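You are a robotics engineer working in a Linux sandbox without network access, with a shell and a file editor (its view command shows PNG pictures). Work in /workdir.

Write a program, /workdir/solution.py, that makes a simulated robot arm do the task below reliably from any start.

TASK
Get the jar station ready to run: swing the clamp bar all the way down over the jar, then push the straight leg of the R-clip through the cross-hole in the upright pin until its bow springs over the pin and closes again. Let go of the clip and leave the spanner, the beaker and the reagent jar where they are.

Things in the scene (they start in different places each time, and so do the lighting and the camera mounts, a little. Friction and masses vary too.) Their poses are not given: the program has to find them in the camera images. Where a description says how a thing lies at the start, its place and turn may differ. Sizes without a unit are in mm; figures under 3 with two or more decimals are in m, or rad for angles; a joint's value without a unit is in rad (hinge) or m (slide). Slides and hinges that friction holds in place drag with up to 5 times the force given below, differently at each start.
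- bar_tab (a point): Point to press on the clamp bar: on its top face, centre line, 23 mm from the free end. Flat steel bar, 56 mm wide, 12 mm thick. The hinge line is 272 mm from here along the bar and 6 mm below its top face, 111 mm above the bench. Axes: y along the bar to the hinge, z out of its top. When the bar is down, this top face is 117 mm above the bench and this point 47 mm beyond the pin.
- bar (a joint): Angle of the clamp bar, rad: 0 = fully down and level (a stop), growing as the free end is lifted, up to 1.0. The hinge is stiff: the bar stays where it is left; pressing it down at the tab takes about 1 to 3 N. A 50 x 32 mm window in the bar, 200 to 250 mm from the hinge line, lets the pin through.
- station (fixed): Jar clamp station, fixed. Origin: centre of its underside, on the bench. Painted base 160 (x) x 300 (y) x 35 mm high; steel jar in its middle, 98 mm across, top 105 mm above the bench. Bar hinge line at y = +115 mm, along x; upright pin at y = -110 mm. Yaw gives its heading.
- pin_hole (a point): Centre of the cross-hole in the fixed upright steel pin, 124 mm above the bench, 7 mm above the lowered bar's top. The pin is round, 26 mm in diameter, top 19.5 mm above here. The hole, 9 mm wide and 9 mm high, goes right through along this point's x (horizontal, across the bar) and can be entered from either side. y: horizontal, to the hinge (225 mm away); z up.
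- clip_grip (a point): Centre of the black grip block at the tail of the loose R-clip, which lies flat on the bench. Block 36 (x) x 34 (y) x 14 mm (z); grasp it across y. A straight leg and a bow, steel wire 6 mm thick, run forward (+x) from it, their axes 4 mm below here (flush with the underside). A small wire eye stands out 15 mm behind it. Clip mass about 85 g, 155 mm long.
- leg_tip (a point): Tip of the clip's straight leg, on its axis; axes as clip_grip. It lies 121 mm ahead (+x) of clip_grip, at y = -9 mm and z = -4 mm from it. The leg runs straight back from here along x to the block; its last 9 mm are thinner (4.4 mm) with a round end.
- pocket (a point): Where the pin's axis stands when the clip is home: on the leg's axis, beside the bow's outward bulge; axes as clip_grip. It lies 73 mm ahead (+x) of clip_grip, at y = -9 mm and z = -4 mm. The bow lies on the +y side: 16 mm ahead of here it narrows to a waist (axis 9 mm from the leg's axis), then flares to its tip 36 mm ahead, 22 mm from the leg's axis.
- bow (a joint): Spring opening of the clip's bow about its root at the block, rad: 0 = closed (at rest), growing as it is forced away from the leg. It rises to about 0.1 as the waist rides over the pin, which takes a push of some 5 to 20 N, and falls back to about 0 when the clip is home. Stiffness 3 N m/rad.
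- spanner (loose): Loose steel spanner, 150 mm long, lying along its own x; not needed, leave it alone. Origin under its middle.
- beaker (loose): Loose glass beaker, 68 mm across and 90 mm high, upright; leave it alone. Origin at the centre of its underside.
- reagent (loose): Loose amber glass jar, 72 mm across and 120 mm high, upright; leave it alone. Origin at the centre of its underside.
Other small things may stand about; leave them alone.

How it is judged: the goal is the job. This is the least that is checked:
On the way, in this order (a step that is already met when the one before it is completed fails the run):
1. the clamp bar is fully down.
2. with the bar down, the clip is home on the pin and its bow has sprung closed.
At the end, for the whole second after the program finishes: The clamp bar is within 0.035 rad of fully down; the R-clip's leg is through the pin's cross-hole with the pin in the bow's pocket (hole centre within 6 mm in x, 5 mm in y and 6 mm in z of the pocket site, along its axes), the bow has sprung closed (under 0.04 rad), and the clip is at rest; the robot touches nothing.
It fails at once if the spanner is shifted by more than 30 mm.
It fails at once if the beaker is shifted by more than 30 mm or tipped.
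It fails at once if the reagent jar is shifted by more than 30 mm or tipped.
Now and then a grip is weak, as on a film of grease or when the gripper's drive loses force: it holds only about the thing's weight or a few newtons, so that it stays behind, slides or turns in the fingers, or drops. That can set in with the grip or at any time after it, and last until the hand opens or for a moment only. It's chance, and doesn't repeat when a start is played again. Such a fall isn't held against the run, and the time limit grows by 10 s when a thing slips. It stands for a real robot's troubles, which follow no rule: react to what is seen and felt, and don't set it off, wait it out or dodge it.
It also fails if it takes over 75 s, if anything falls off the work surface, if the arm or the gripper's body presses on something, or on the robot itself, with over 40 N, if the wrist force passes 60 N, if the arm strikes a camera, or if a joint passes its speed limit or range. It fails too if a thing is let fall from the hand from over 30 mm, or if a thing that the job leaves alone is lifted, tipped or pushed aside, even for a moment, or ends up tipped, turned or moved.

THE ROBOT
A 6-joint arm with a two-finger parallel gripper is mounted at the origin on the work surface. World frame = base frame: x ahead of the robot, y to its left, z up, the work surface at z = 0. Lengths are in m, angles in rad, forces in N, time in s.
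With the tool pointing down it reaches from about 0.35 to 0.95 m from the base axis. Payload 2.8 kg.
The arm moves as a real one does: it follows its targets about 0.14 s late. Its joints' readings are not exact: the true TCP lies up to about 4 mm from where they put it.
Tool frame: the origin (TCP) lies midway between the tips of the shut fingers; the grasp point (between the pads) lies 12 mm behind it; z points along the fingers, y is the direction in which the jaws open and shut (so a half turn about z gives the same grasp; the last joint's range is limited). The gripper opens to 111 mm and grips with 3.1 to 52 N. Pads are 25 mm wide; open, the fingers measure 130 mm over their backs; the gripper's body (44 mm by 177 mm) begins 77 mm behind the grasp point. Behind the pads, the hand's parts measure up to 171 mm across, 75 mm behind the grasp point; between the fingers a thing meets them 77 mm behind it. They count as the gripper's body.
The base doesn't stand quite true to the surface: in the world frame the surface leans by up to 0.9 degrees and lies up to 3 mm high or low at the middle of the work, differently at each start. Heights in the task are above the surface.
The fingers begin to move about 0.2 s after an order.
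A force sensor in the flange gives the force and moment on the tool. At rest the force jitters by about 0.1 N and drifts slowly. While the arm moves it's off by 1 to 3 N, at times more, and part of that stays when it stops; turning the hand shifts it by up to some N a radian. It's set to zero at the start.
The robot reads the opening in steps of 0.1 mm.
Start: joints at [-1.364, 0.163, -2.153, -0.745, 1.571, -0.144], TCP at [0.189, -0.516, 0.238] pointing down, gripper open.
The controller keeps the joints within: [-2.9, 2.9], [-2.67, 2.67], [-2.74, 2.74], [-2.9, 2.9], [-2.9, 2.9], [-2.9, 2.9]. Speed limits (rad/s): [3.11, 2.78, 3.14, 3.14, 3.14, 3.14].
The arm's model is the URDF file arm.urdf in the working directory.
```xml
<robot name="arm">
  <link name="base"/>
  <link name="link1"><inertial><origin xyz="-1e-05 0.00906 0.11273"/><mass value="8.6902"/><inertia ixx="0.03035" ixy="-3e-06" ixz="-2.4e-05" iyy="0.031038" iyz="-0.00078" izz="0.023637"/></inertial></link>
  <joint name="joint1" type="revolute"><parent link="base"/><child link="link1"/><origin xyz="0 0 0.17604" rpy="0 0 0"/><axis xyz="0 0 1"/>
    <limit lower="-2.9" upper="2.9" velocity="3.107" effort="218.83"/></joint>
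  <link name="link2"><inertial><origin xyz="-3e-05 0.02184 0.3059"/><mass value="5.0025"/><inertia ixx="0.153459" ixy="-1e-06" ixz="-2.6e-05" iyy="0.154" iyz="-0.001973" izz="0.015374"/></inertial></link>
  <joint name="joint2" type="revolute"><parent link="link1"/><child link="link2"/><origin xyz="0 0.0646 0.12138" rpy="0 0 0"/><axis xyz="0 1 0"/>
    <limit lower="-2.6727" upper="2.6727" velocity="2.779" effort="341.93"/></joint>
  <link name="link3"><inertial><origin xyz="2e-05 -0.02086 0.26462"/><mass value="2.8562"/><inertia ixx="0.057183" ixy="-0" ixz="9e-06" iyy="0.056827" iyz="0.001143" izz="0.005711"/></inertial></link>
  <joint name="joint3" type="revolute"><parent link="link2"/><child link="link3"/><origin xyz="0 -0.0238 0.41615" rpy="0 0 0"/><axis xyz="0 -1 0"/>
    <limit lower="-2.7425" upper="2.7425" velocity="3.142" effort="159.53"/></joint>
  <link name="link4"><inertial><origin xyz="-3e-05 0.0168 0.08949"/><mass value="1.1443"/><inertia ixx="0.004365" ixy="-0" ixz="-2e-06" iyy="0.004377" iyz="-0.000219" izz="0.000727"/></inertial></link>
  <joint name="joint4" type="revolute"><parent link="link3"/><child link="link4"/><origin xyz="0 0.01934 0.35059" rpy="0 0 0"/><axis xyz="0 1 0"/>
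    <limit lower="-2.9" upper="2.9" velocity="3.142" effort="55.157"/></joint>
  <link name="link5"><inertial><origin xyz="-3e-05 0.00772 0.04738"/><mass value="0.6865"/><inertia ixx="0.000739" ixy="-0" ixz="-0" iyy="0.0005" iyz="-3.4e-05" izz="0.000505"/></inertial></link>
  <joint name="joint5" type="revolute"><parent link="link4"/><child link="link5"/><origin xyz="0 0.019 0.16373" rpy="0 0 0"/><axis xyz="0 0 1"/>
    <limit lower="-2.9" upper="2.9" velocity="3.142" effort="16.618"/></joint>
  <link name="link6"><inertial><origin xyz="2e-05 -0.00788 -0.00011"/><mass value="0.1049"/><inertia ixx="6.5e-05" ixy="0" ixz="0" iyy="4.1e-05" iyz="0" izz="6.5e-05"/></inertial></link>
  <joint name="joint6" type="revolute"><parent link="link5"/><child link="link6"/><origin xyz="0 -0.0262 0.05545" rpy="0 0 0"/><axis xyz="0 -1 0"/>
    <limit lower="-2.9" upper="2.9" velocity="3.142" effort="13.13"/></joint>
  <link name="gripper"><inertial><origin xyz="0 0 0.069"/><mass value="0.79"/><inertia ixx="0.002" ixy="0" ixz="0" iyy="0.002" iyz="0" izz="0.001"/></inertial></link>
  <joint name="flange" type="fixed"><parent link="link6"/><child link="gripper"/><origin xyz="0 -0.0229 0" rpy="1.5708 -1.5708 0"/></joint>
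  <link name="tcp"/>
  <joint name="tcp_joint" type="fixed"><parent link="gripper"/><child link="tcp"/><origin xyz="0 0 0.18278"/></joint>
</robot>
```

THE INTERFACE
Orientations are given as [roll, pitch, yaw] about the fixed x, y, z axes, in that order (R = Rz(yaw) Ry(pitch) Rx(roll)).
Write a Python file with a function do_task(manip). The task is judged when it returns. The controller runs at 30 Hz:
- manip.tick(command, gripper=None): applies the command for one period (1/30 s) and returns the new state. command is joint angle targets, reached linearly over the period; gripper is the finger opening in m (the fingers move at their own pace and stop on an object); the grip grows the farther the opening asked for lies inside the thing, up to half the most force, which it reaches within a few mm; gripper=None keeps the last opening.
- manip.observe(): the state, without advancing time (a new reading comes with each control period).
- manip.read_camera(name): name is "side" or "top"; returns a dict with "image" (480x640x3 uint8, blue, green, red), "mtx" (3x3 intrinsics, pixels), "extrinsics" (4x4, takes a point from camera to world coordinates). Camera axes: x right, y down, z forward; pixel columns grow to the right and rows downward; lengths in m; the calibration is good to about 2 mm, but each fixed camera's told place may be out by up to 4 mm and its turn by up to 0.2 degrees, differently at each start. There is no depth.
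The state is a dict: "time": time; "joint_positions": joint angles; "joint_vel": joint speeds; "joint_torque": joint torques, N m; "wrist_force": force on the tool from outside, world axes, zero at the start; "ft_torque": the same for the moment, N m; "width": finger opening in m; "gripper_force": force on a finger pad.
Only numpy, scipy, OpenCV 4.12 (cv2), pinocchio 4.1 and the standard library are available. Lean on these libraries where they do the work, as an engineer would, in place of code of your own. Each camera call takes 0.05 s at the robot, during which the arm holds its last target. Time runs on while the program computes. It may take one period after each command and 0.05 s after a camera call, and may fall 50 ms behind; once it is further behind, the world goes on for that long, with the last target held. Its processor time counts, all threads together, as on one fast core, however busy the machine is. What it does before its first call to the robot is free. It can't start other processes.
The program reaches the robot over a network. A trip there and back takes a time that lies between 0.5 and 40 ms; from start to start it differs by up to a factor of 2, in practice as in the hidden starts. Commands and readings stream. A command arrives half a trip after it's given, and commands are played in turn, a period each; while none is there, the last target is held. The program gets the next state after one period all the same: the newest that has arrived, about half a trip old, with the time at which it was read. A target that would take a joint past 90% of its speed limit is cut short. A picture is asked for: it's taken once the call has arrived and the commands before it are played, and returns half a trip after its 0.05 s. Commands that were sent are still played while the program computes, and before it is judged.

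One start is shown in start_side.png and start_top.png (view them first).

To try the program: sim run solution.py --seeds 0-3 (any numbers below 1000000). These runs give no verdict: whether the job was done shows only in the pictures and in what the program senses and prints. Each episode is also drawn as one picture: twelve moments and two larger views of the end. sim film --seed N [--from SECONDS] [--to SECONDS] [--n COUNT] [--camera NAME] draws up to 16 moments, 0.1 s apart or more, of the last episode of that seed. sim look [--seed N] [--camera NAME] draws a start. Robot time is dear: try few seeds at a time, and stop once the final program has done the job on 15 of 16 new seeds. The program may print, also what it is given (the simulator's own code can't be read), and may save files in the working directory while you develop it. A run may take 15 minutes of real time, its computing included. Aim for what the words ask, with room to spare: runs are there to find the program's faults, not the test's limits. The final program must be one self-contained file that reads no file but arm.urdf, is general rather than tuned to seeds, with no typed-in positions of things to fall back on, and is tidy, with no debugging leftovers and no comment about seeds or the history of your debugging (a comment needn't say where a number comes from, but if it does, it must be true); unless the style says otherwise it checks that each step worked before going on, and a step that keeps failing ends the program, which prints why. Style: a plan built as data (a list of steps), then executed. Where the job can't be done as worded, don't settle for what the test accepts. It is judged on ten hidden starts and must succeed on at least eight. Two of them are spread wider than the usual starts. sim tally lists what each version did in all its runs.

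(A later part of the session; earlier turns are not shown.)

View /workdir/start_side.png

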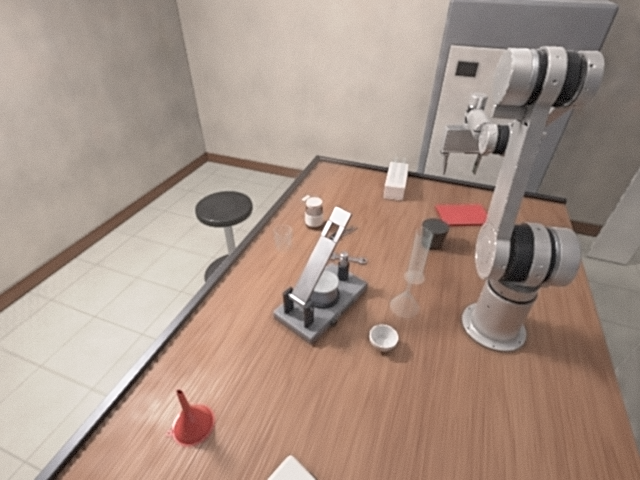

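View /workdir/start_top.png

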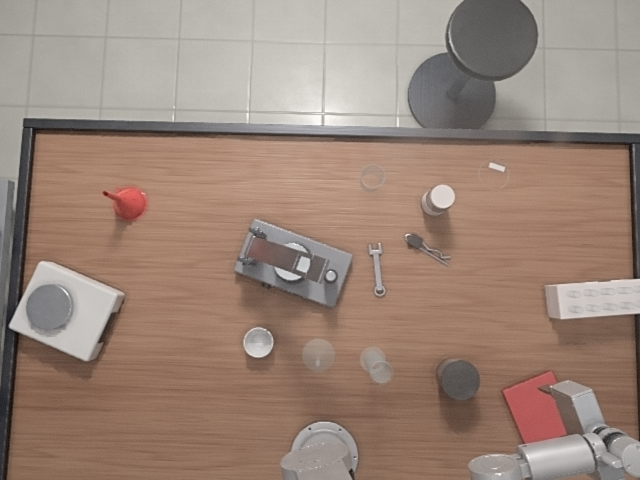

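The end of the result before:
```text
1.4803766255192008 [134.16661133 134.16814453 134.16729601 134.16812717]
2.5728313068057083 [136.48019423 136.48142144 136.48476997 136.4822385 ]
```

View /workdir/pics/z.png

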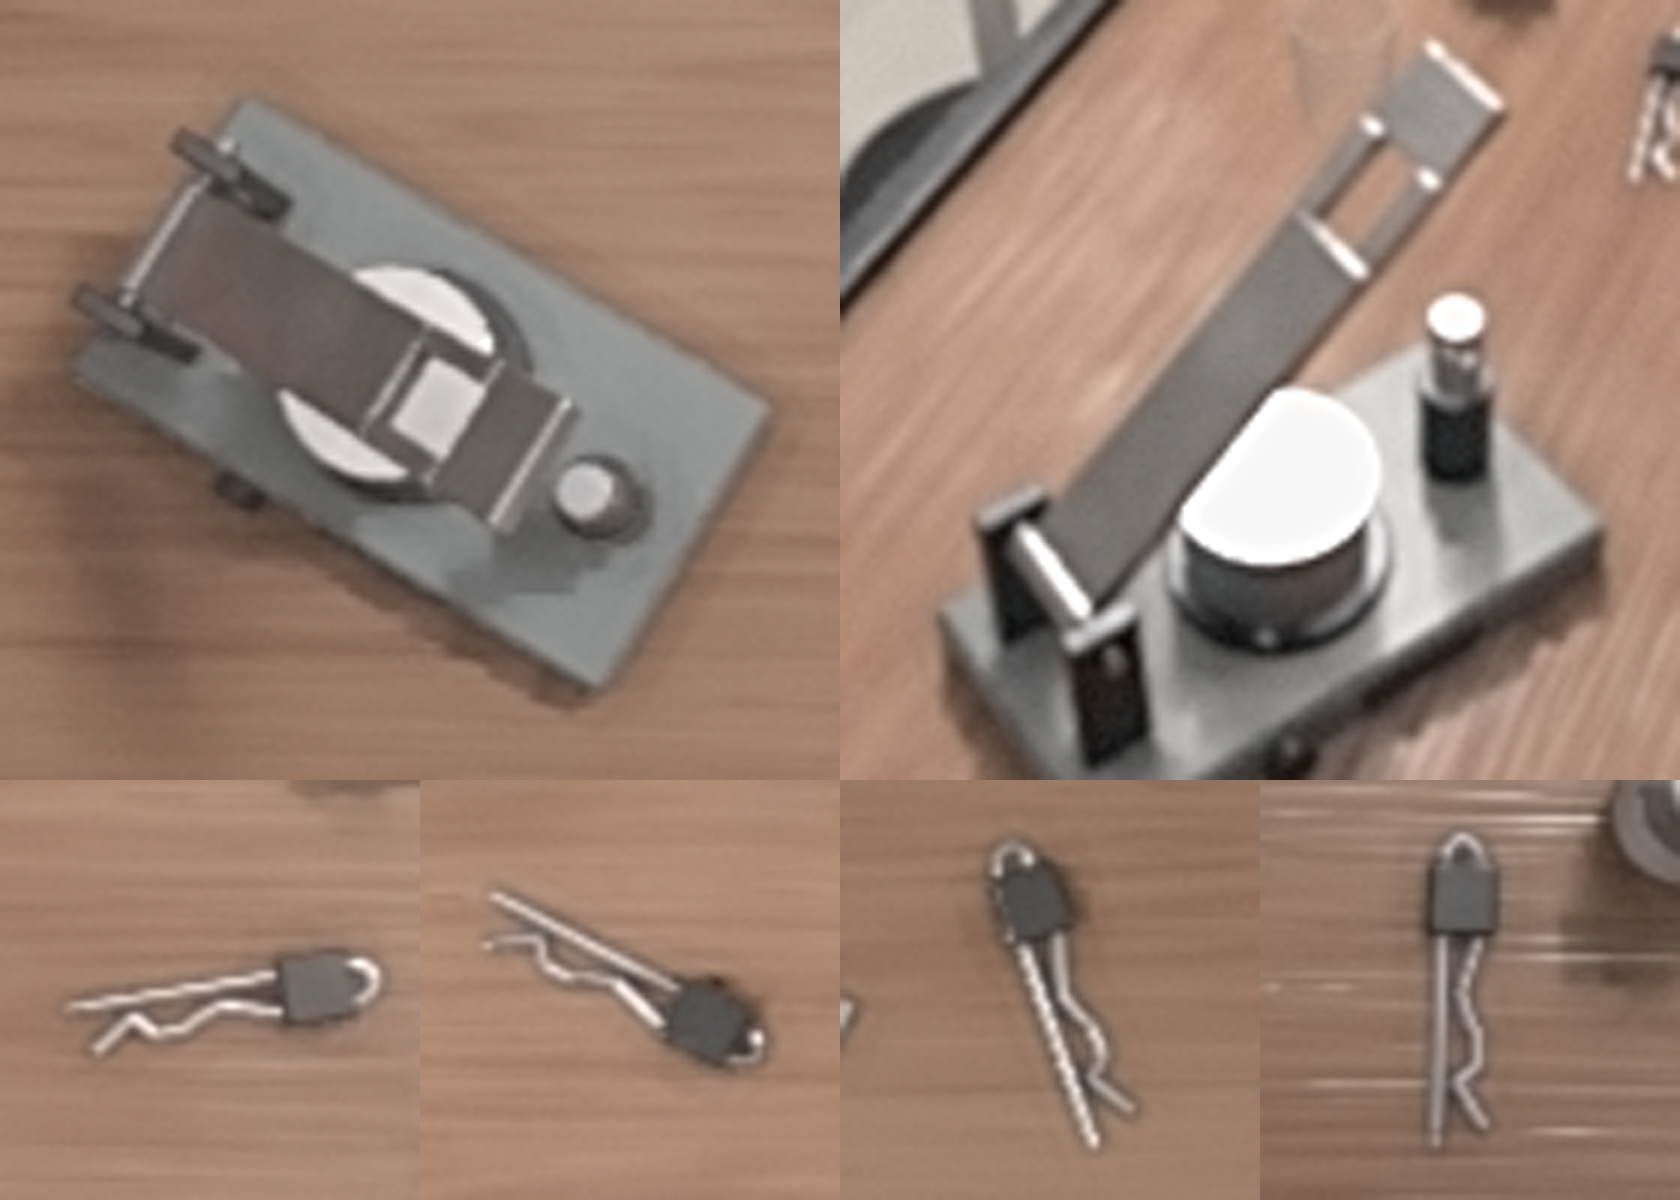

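```bash
cd /workdir; cat > chroma.py <<'E'
import pickle,cv2,numpy as np
def L(s,n): 
    d=pickle.load(open(f'data/s{s}.pkl','rb')); return np.mean([c['image'] for c in d[n][:2]],0).astype(np.float32)
rows=[]
for n in ('top','side'):
  ims=[]
  for s in (5,12,14):
    im=L(s,n); w=(im[...,2]-im[...,0])/(im.sum(2)+10)
    ims.append(np.clip(w/0.25*255,0,255).astype(np.uint8))
  rows.append(np.hstack(ims))
cv2.imwrite('pics/z.png',np.vstack(rows))
im=L(7,'side').astype(np.uint8); a=cv2.resize(im[80:200,420:540],None,fx=6,fy=6,interpolation=cv2.INTER_CUBIC)
im=L(7,'top').astype(np.uint8); b=cv2.resize(im[360:480,520:640],None,fx=6,fy=6,interpolation=cv2.INTER_CUBIC)
cv2.imwrite('pics/z2.png',np.hstack([a,b]))
E
python3 chroma.py
```

View /workdir/pics/z.png

View /workdir/pics/z2.png

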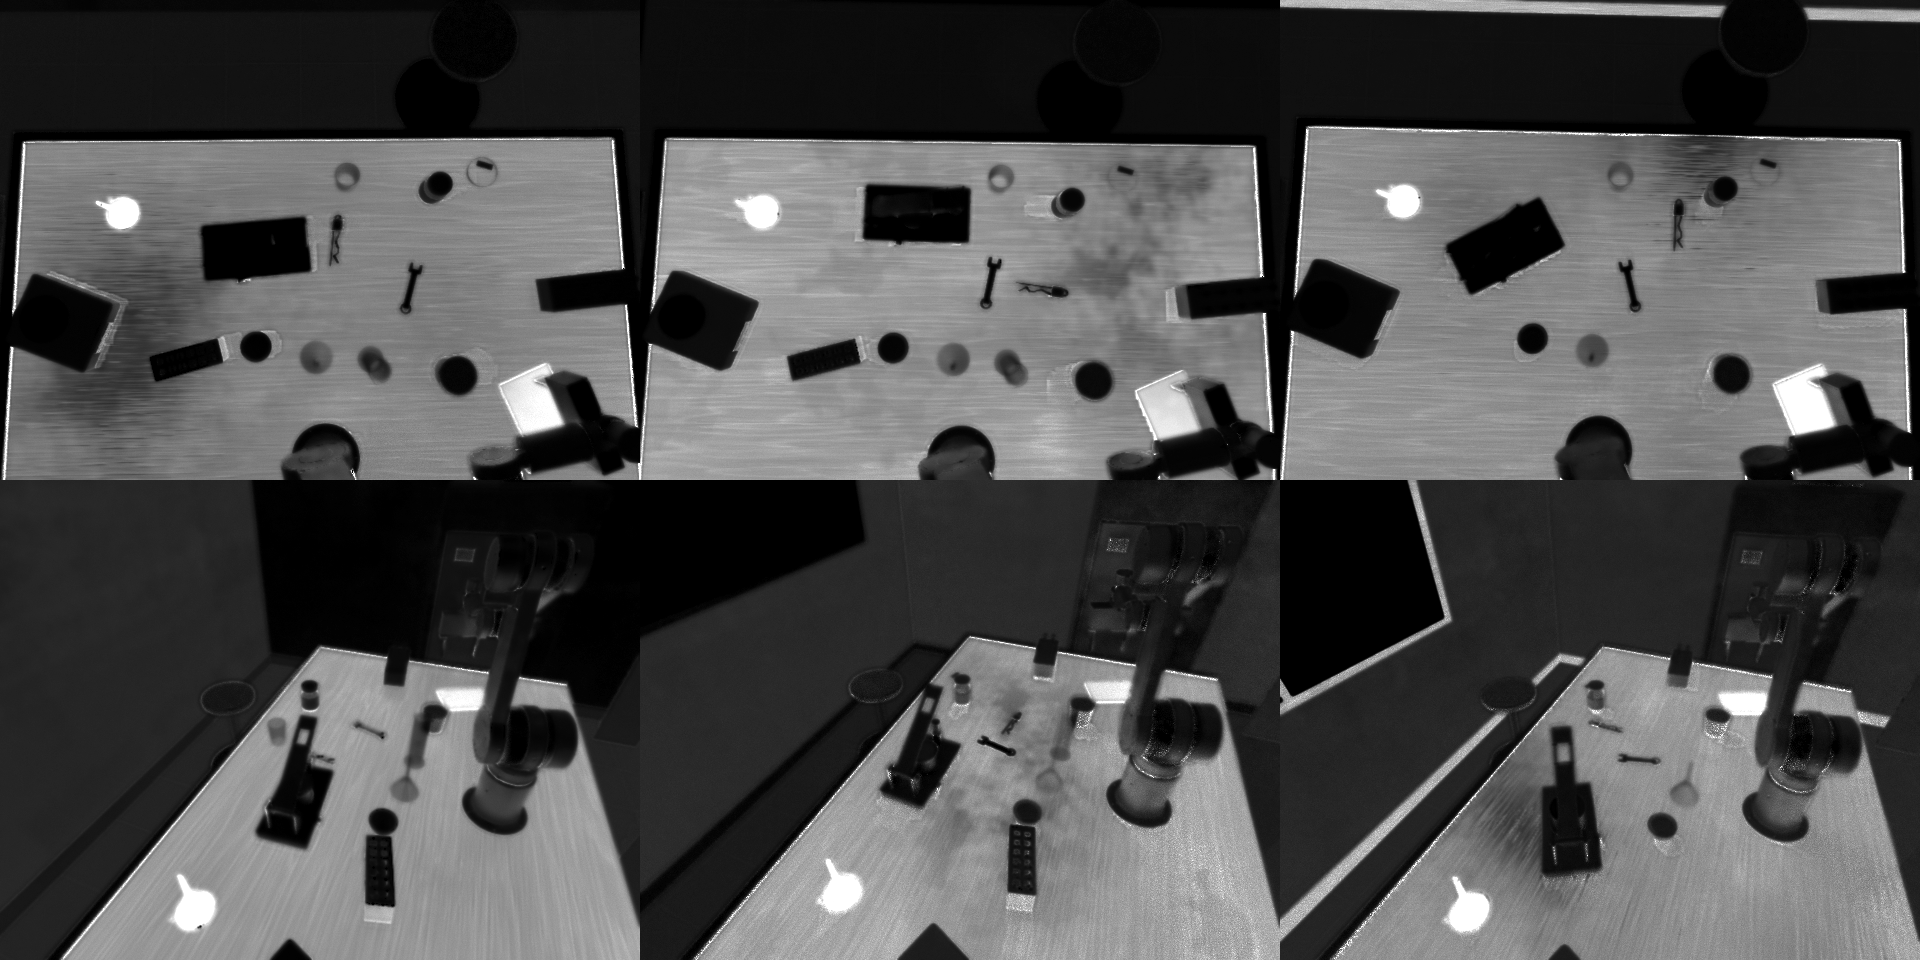

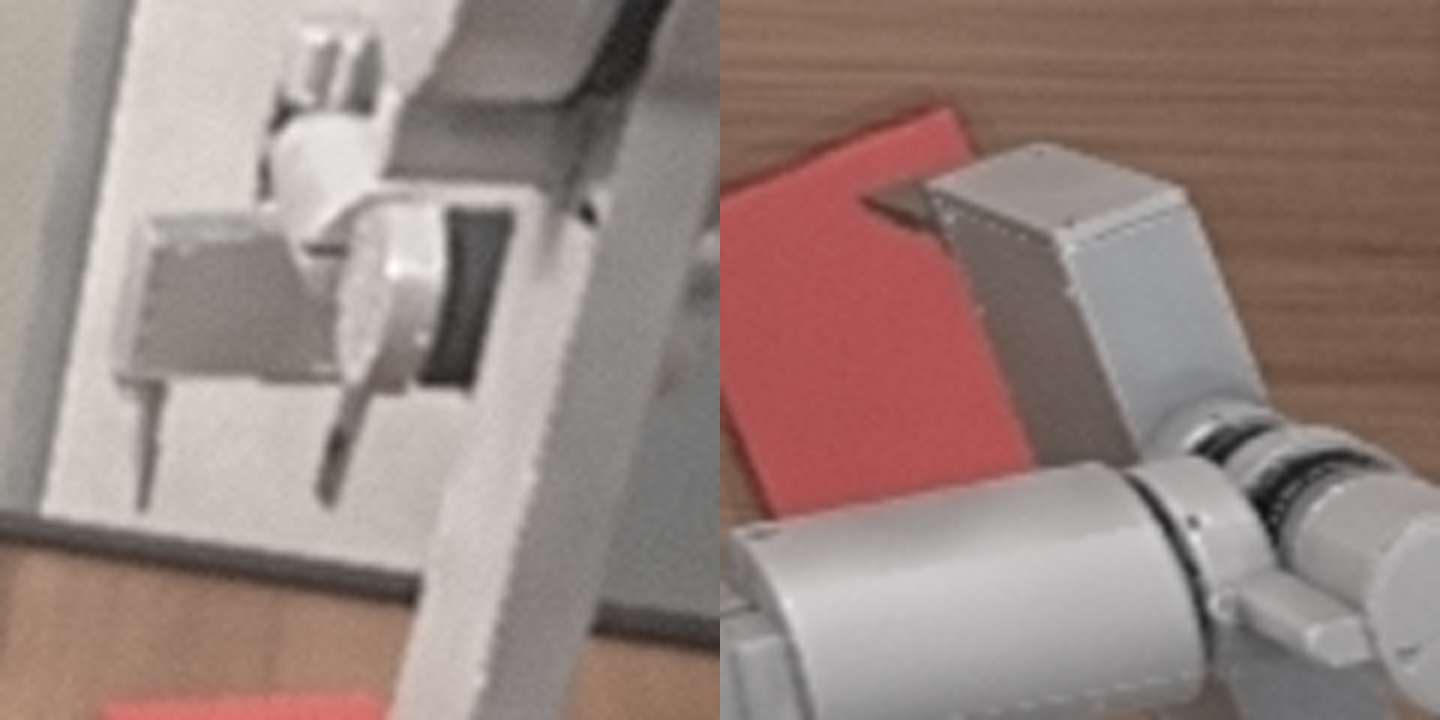

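```bash
cd /workdir; cat > vis.py <<'E'
import cv2
import numpy as np
from scipy import ndimage, optimize
from scipy.spatial.transform import Rotation

MM = 1e-3
BASE_HALF = np.array([80, 150]) * MM
BASE_TOP = 35 * MM
HINGE = np.array([0, 115, 111]) * MM
BAR_HALF_WIDTH, BAR_HALF_THICK, BAR_LENGTH = 28 * MM, 6 * MM, 295 * MM
WINDOW = np.array([200, 250, 16]) * MM
BLOCK_HALF = np.array([18, 17, 7]) * MM
WIRES = [np.array([(x, y, -4) for x, y in line]) * MM for line in (
    [(18, -9), (119, -9)],
    [(18, 9), (45, 1), (66, 9), (80, 9), (89, 0), (109, 13)],
    [(-18, -9), (-27, -7), (-31, 0), (-27, 7), (-18, 9)])]
BENCH = np.array([[0.2, -0.7], [0.92, 0.55]])

def pose(position=(0, 0, 0), **turns):
    T = np.eye(4)
    T[:3, 3] = position
    for axis, angle in turns.items():
        T[:3, :3] = T[:3, :3] @ Rotation.from_euler(axis, angle).as_matrix()
    return T

def apply(T, points):
    return np.asarray(points) @ T[:3, :3].T + T[:3, 3]

def along(line, step):
    line = np.asarray(line, float)
    s = np.r_[0, np.cumsum(np.linalg.norm(np.diff(line, axis=0), axis=1))]
    t = np.linspace(0, s[-1], int(s[-1] / step) + 2)
    return np.column_stack([np.interp(t, s, c) for c in line.T])

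def bar_pose(angle):
    return pose(HINGE, x=-angle)

class View:
    def __init__(self, shots):
        self.image = np.mean([s["image"] for s in shots], axis=0, dtype=np.float32)
        self.eye = np.array(shots[0]["extrinsics"])[:3, 3]
        self.P = np.array(shots[0]["mtx"]) @ np.linalg.inv(shots[0]["extrinsics"])[:3]
        self.light = self.image.mean(axis=2)
        self.red = self.image[..., 2] - self.image[..., 0]
        tint = self.red / (self.light + 3)
        wood = cv2.medianBlur(np.clip(tint * 300, 0, 255).astype(np.uint8), 41) / np.float32(300)
        self.plain = np.clip(1 - tint / 0.4, 0, 1)
        self.grey = np.clip(1 - tint / np.maximum(wood, 0.15), -0.2, 1)

    def project(self, points):
        h = np.asarray(points) @ self.P[:, :3].T + self.P[:, 3]
        return h[..., :2] / h[..., 2:]

    @staticmethod
    def at(layer, pixels):
        return ndimage.map_coordinates(layer, [pixels[..., 1], pixels[..., 0]], order=1, mode="nearest")

    def plan(self, layer, z, cell, area=BENCH):
        """layer resampled on the level plane z; columns run along world x, rows along y"""
        to_world = np.array([[cell, 0, area[0, 0]], [0, cell, area[0, 1]], [0, 0, z], [0, 0, 1]])
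        size = tuple(int(n) for n in (area[1] - area[0]) / cell)
        return cv2.warpPerspective(layer, self.P @ to_world, size, flags=cv2.INTER_LINEAR | cv2.WARP_INVERSE_MAP)

def best_match(plan, cell, template, yaws, area=BENCH):
    half = template.shape[0] // 2
    plan = cv2.copyMakeBorder(plan, half, half, half, half, cv2.BORDER_CONSTANT)
    best = (-np.inf,)
    for yaw in yaws:
        turn = cv2.getRotationMatrix2D((half, half), -np.degrees(yaw), 1)
        scores = cv2.matchTemplate(plan, cv2.warpAffine(template, turn, template.shape), cv2.TM_CCORR)
        _, score, _, where = cv2.minMaxLoc(scores)
        best = max(best, (score, *(area[0] + np.array(where) * cell), yaw))
    return best[0], np.array(best[1:])

def grid(half, cell):
    n = int(half / cell)
    return np.meshgrid(*[np.arange(-n, n + 1) * cell] * 2)

def flat(p, z=0.0):
    return pose((p[0], p[1], z), z=p[2])

def base_outline(view, T):
    eye = apply(np.linalg.inv(T), view.eye)
    points, normals = [], []
    for axis in (0, 1):
        for sign in (-1, 1):
            t = np.arange(-BASE_HALF[1 - axis] + 12 * MM, BASE_HALF[1 - axis] - 11 * MM, 4 * MM)
            p = np.zeros((len(t), 3))
            p[:, axis], p[:, 1 - axis] = sign * BASE_HALF[axis], t
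            p[:, 2] = 0 if sign * eye[axis] > BASE_HALF[axis] else BASE_TOP
            points.append(p)
            normals.append(np.tile(sign * np.eye(3)[axis], (len(t), 1)))
    return np.vstack(points), np.vstack(normals)

def fit_base(view, p):
    for reach in (12 * MM, 6 * MM):
        T = flat(p)
        points, normals = base_outline(view, T)
        s = np.arange(-reach, reach, 0.25 * MM)
        profile = view.at(view.red, view.project(apply(T, points[:, None] + s[:, None] * normals[:, None])))
        rise = ndimage.gaussian_filter1d(profile, 6, axis=1, order=1)
        found = apply(T, points + s[rise.argmax(axis=1), None] * normals)
        def misfit(p):
            return np.sum((apply(np.linalg.inv(flat(p)), found) - points) * normals, axis=1) / MM
        fit = optimize.least_squares(misfit, p, loss="cauchy", f_scale=0.7, x_scale=[MM, MM, 0.01])
        p = fit.x
    return p, np.mean(np.abs(fit.fun) < 2)

def bar_edges():
    w, (near, far, half) = BAR_HALF_WIDTH, WINDOW
    lines = [((s * w, -20 * MM), (s * w, -BAR_LENGTH)) for s in (-1, 1)]
    lines += [((s * half, -near), (s * half, -far)) for s in (-1, 1)]
    lines += [((-h, -y), (h, -y)) for h, y in ((half, near), (half, far), (w, BAR_LENGTH))]
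    points = [along([(*a, BAR_HALF_THICK), (*b, BAR_HALF_THICK)], 5 * MM) for a, b in lines]
    return np.vstack(points), np.vstack([np.gradient(p, axis=0) for p in points])

def fit_bar(views, station):
    points, tangents = bar_edges()
    angles = np.arange(-0.02, 1.06, 0.01)
    frames = [station @ bar_pose(a) for a in angles]
    here = np.array([apply(T, points) for T in frames])
    ahead = np.array([apply(T, points + tangents) for T in frames])
    total = 0
    for view in views:
        uv = view.project(here)
        normal = (view.project(ahead) - uv)[..., ::-1] * [1, -1]
        normal /= np.linalg.norm(normal, axis=-1, keepdims=True)
        layers = (np.log(view.light + 10), view.plain)
        scores = []
        for shift in np.reshape(np.meshgrid(*[(-1.5, 0, 1.5)] * 2), (2, -1)).T:
            step = sum(np.abs(view.at(l, uv + shift + normal) - view.at(l, uv + shift - normal)) for l in layers)
            scores.append(np.minimum(step, 0.5).mean(axis=1))
        total = total + np.max(scores, axis=0)
    return total.max(), angles[total.argmax()]

def find_station(top, side):
    cell = 8 * MM
    x, y = grid(0.2, cell)
    outside = np.maximum(np.abs(x) - BASE_HALF[0], np.abs(y) - BASE_HALF[1])
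    inner, rim = outside < 0, (outside > 5 * MM) & (outside < 30 * MM)
    template = (inner / inner.sum() - rim / rim.sum()).astype(np.float32)
    plan = top.plan(cv2.blur(top.plain, (3, 3)), BASE_TOP, cell)
    score, p = best_match(plan, cell, template, np.radians(np.arange(0, 180, 4)))
    p, support = fit_base(top, p)
    options = [flat(p + [0, 0, turn]) for turn in (0, np.pi)]
    fits = [fit_bar((top, side), T) for T in options]
    i = int(fits[1] > fits[0])
    return options[i], fits[i][1], (score, support, fits[i][0], fits[1 - i][0])

def clip_shape(x, y):
    """Signed distance to the clip's outline"""
    wire = np.vstack([along(w[:, :2], 1 * MM) for w in WIRES])
    from scipy.spatial import cKDTree
    d = cKDTree(wire).query(np.stack([x, y], -1))[0] - 3 * MM
    return np.minimum(d, np.maximum(np.abs(x) - BLOCK_HALF[0], np.abs(y) - BLOCK_HALF[1]))

def find_clip(top, station):
    cell = 3.5 * MM
    centre = 45 * MM
    x, y = grid(0.1, cell)
    d = clip_shape(x + centre, y)
    near = d < 14 * MM
    shape = np.clip(0.5 - d / (5 * MM), 0, 1)
    template = (shape - shape[near].mean()) * near
    template = (template / np.sum(template * shape)).astype(np.float32)
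    score, p = best_match(top.plan(top.grey, 5 * MM, cell), cell, template, np.radians(np.arange(0, 360, 6)))
    p[:2] = apply(flat(p), (-centre, 0, 0))[:2]
    x, y = grid(0.1, 2 * MM)
    x = x + centre
    d = clip_shape(x, y)
    near = d < 8 * MM
    x, y, shape = x[near], y[near], np.clip(0.5 - d[near] / (5 * MM), 0, 1)
    points = np.column_stack([x, y, np.where(np.abs(x) < 22 * MM, 8 * MM, 3 * MM)])
    def cost(v):
        return -np.corrcoef(top.at(top.grey, top.project(apply(flat(p + v * [MM, MM, 0.015]), points))), shape)[0, 1]
    fit = optimize.minimize(cost, np.zeros(3), method="Nelder-Mead", options=dict(initial_simplex=np.vstack([np.zeros(3), 2 * np.eye(3)]), xatol=0.05, fatol=1e-3))
    return flat(p + fit.x * [MM, MM, 0.015], BLOCK_HALF[2]), (score, -fit.fun)
E
cat > tv.py <<'E'
import pickle,time
from vis import *
np.set_printoptions(precision=3,suppress=True)
acc=[];ims=[]
for s in range(16):
    d=pickle.load(open(f'data/s{s}.pkl','rb')); t0=time.process_time()
    top,side=View(d['top'][:2]),View(d['side'][:2]); t1=time.process_time()
    S,a,q=find_station(top,side); t2=time.process_time()
    C,qc=find_clip(top,S); t3=time.process_time()
    yaw=lambda T:np.degrees(np.arctan2(T[1,0],T[0,0]))
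    print(s,S[:2,3],'%.1f %.2f'%(yaw(S),a),np.array(q),'pin',apply(S,(0,-.11,0))[:2],C[:2,3],'%.1f'%yaw(C),np.array(qc),np.diff([t0,t1,t2,t3]))
    X,Y=np.meshgrid(np.arange(-50,140,.25),np.arange(-40,40,.25))
    acc.append(top.at(top.grey,top.project(apply(C,np.stack([X*MM,Y*MM,0*X-.004],-1)))))
    im=cv2.resize(side.image,None,fx=2,fy=2).astype(np.uint8)
    for u in side.project(np.vstack([apply(S@bar_pose(a),bar_edges()[0]),apply(S,base_outline(top,S)[0]),apply(C,along(WIRES[0],.01))])): cv2.circle(im,(int(u[0]*2+1),int(u[1]*2+1)),1,(0,255,0),-1)
    ims.append(im[380:820,400:860])
m=cv2.cvtColor((np.clip(np.mean(acc,0),0,1)*255).astype(np.uint8),cv2.COLOR_GRAY2BGR)
for w in WIRES: cv2.polylines(m,[((w[:,:2]/MM+[50,40])*4).astype(np.int32)],False,(0,0,255))
cv2.rectangle(m,(32*4,23*4),(68*4,57*4),(0,0,255))
cv2.imwrite('pics/z.png',cv2.resize(m,None,fx=2,fy=2))
cv2.imwrite('pics/z2.png',np.vstack([np.hstack(ims[i:i+4]) for i in range(0,16,4)]))
E
python3 tv.py
```

View /workdir/pics/z.png

View /workdir/pics/z2.png

```text
0 [0.638 0.288] 11.2 0.70 [0.84  0.762 0.697 0.292] pin [0.659 0.18 ] [ 0.642 -0.097] 61.7 [0.593 0.842] [0.136 0.304 0.13 ]
1 [0.631 0.16 ] 13.3 0.59 [0.934 0.957 0.707 0.321] pin [0.657 0.053] [ 0.486 -0.368] 161.8 [0.59  0.836] [0.066 0.203 0.129]
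2 [0.63  0.217] 4.3 0.69 [0.907 0.89  0.785 0.274] pin [0.638 0.107] [ 0.528 -0.083] -175.3 [0.548 0.489] [0.039 0.197 0.133]
3 [0.583 0.087] 1.9 0.45 [0.824 0.843 0.799 0.359] pin [ 0.587 -0.023] [ 0.571 -0.26 ] 77.8 [0.554 0.817] [0.041 0.192 0.127]
4 [0.59  0.315] -5.0 0.69 [0.875 0.9   0.733 0.277] pin [0.58  0.206] [0.665 0.437] -92.7 [0.57  0.527] [0.04  0.184 0.137]
5 [0.578 0.192] 4.4 0.48 [0.823 0.852 0.874 0.386] pin [0.586 0.082] [ 0.645 -0.04 ] 173.7 [0.627 0.837] [0.037 0.202 0.146]
6 [0.567 0.263] 0.4 0.85 [0.83  0.933 0.802 0.302] pin [0.567 0.153] [0.63  0.391] -84.7 [0.672 0.539] [0.053 0.196 0.132]
7 [0.56  0.287] -16.8 0.58 [0.818 0.948 0.797 0.38 ] pin [0.528 0.182] [ 0.566 -0.336] -165.6 [0.582 0.82 ] [0.039 0.21  0.156]
8 [0.583 0.15 ] -3.4 0.82 [0.844 0.967 0.799 0.331] pin [0.576 0.041] [0.655 0.271] -90.4 [0.698 0.565] [0.044 0.196 0.142]
9 [0.619 0.219] 12.1 0.72 [0.849 0.8   0.739 0.324] pin [0.642 0.112] [ 0.57  -0.191] -162.4 [0.632 0.851] [0.05  0.357 0.158]
10 [0.566 0.126] 1.2 0.65 [0.919 0.971 0.636 0.315] pin [0.568 0.016] [ 0.512 -0.3  ] 178.3 [0.566 0.511] [0.071 0.457 0.191]
11 [0.528 0.329] -5.1 0.52 [0.936 0.895 0.609 0.276] pin [0.518 0.22 ] [0.62  0.032] -101.0 [0.585 0.859] [0.038 0.191 0.125]
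12 [0.684 0.132] -1.2 0.59 [0.933 0.881 0.813 0.316] pin [0.682 0.022] [ 0.464 -0.271] 82.0 [0.612 0.847] [0.044 0.327 0.188]
13 [0.659 0.132] -6.2 0.49 [0.799 0.876 0.844 0.385] pin [0.647 0.022] [ 0.559 -0.31 ] 171.1 [0.563 0.504] [0.052 0.239 0.132]
14 [0.56  0.278] 29.1 0.71 [0.87  0.833 0.757 0.444] pin [0.614 0.182] [ 0.678 -0.217] 178.4 [0.63  0.833] [0.041 0.201 0.128]
15 [0.579 0.281] -29.8 0.68 [0.8   0.933 0.804 0.393] pin [0.525 0.185] [ 0.521 -0.294] 172.0 [0.55  0.495] [0.05  0.203 0.152]
```

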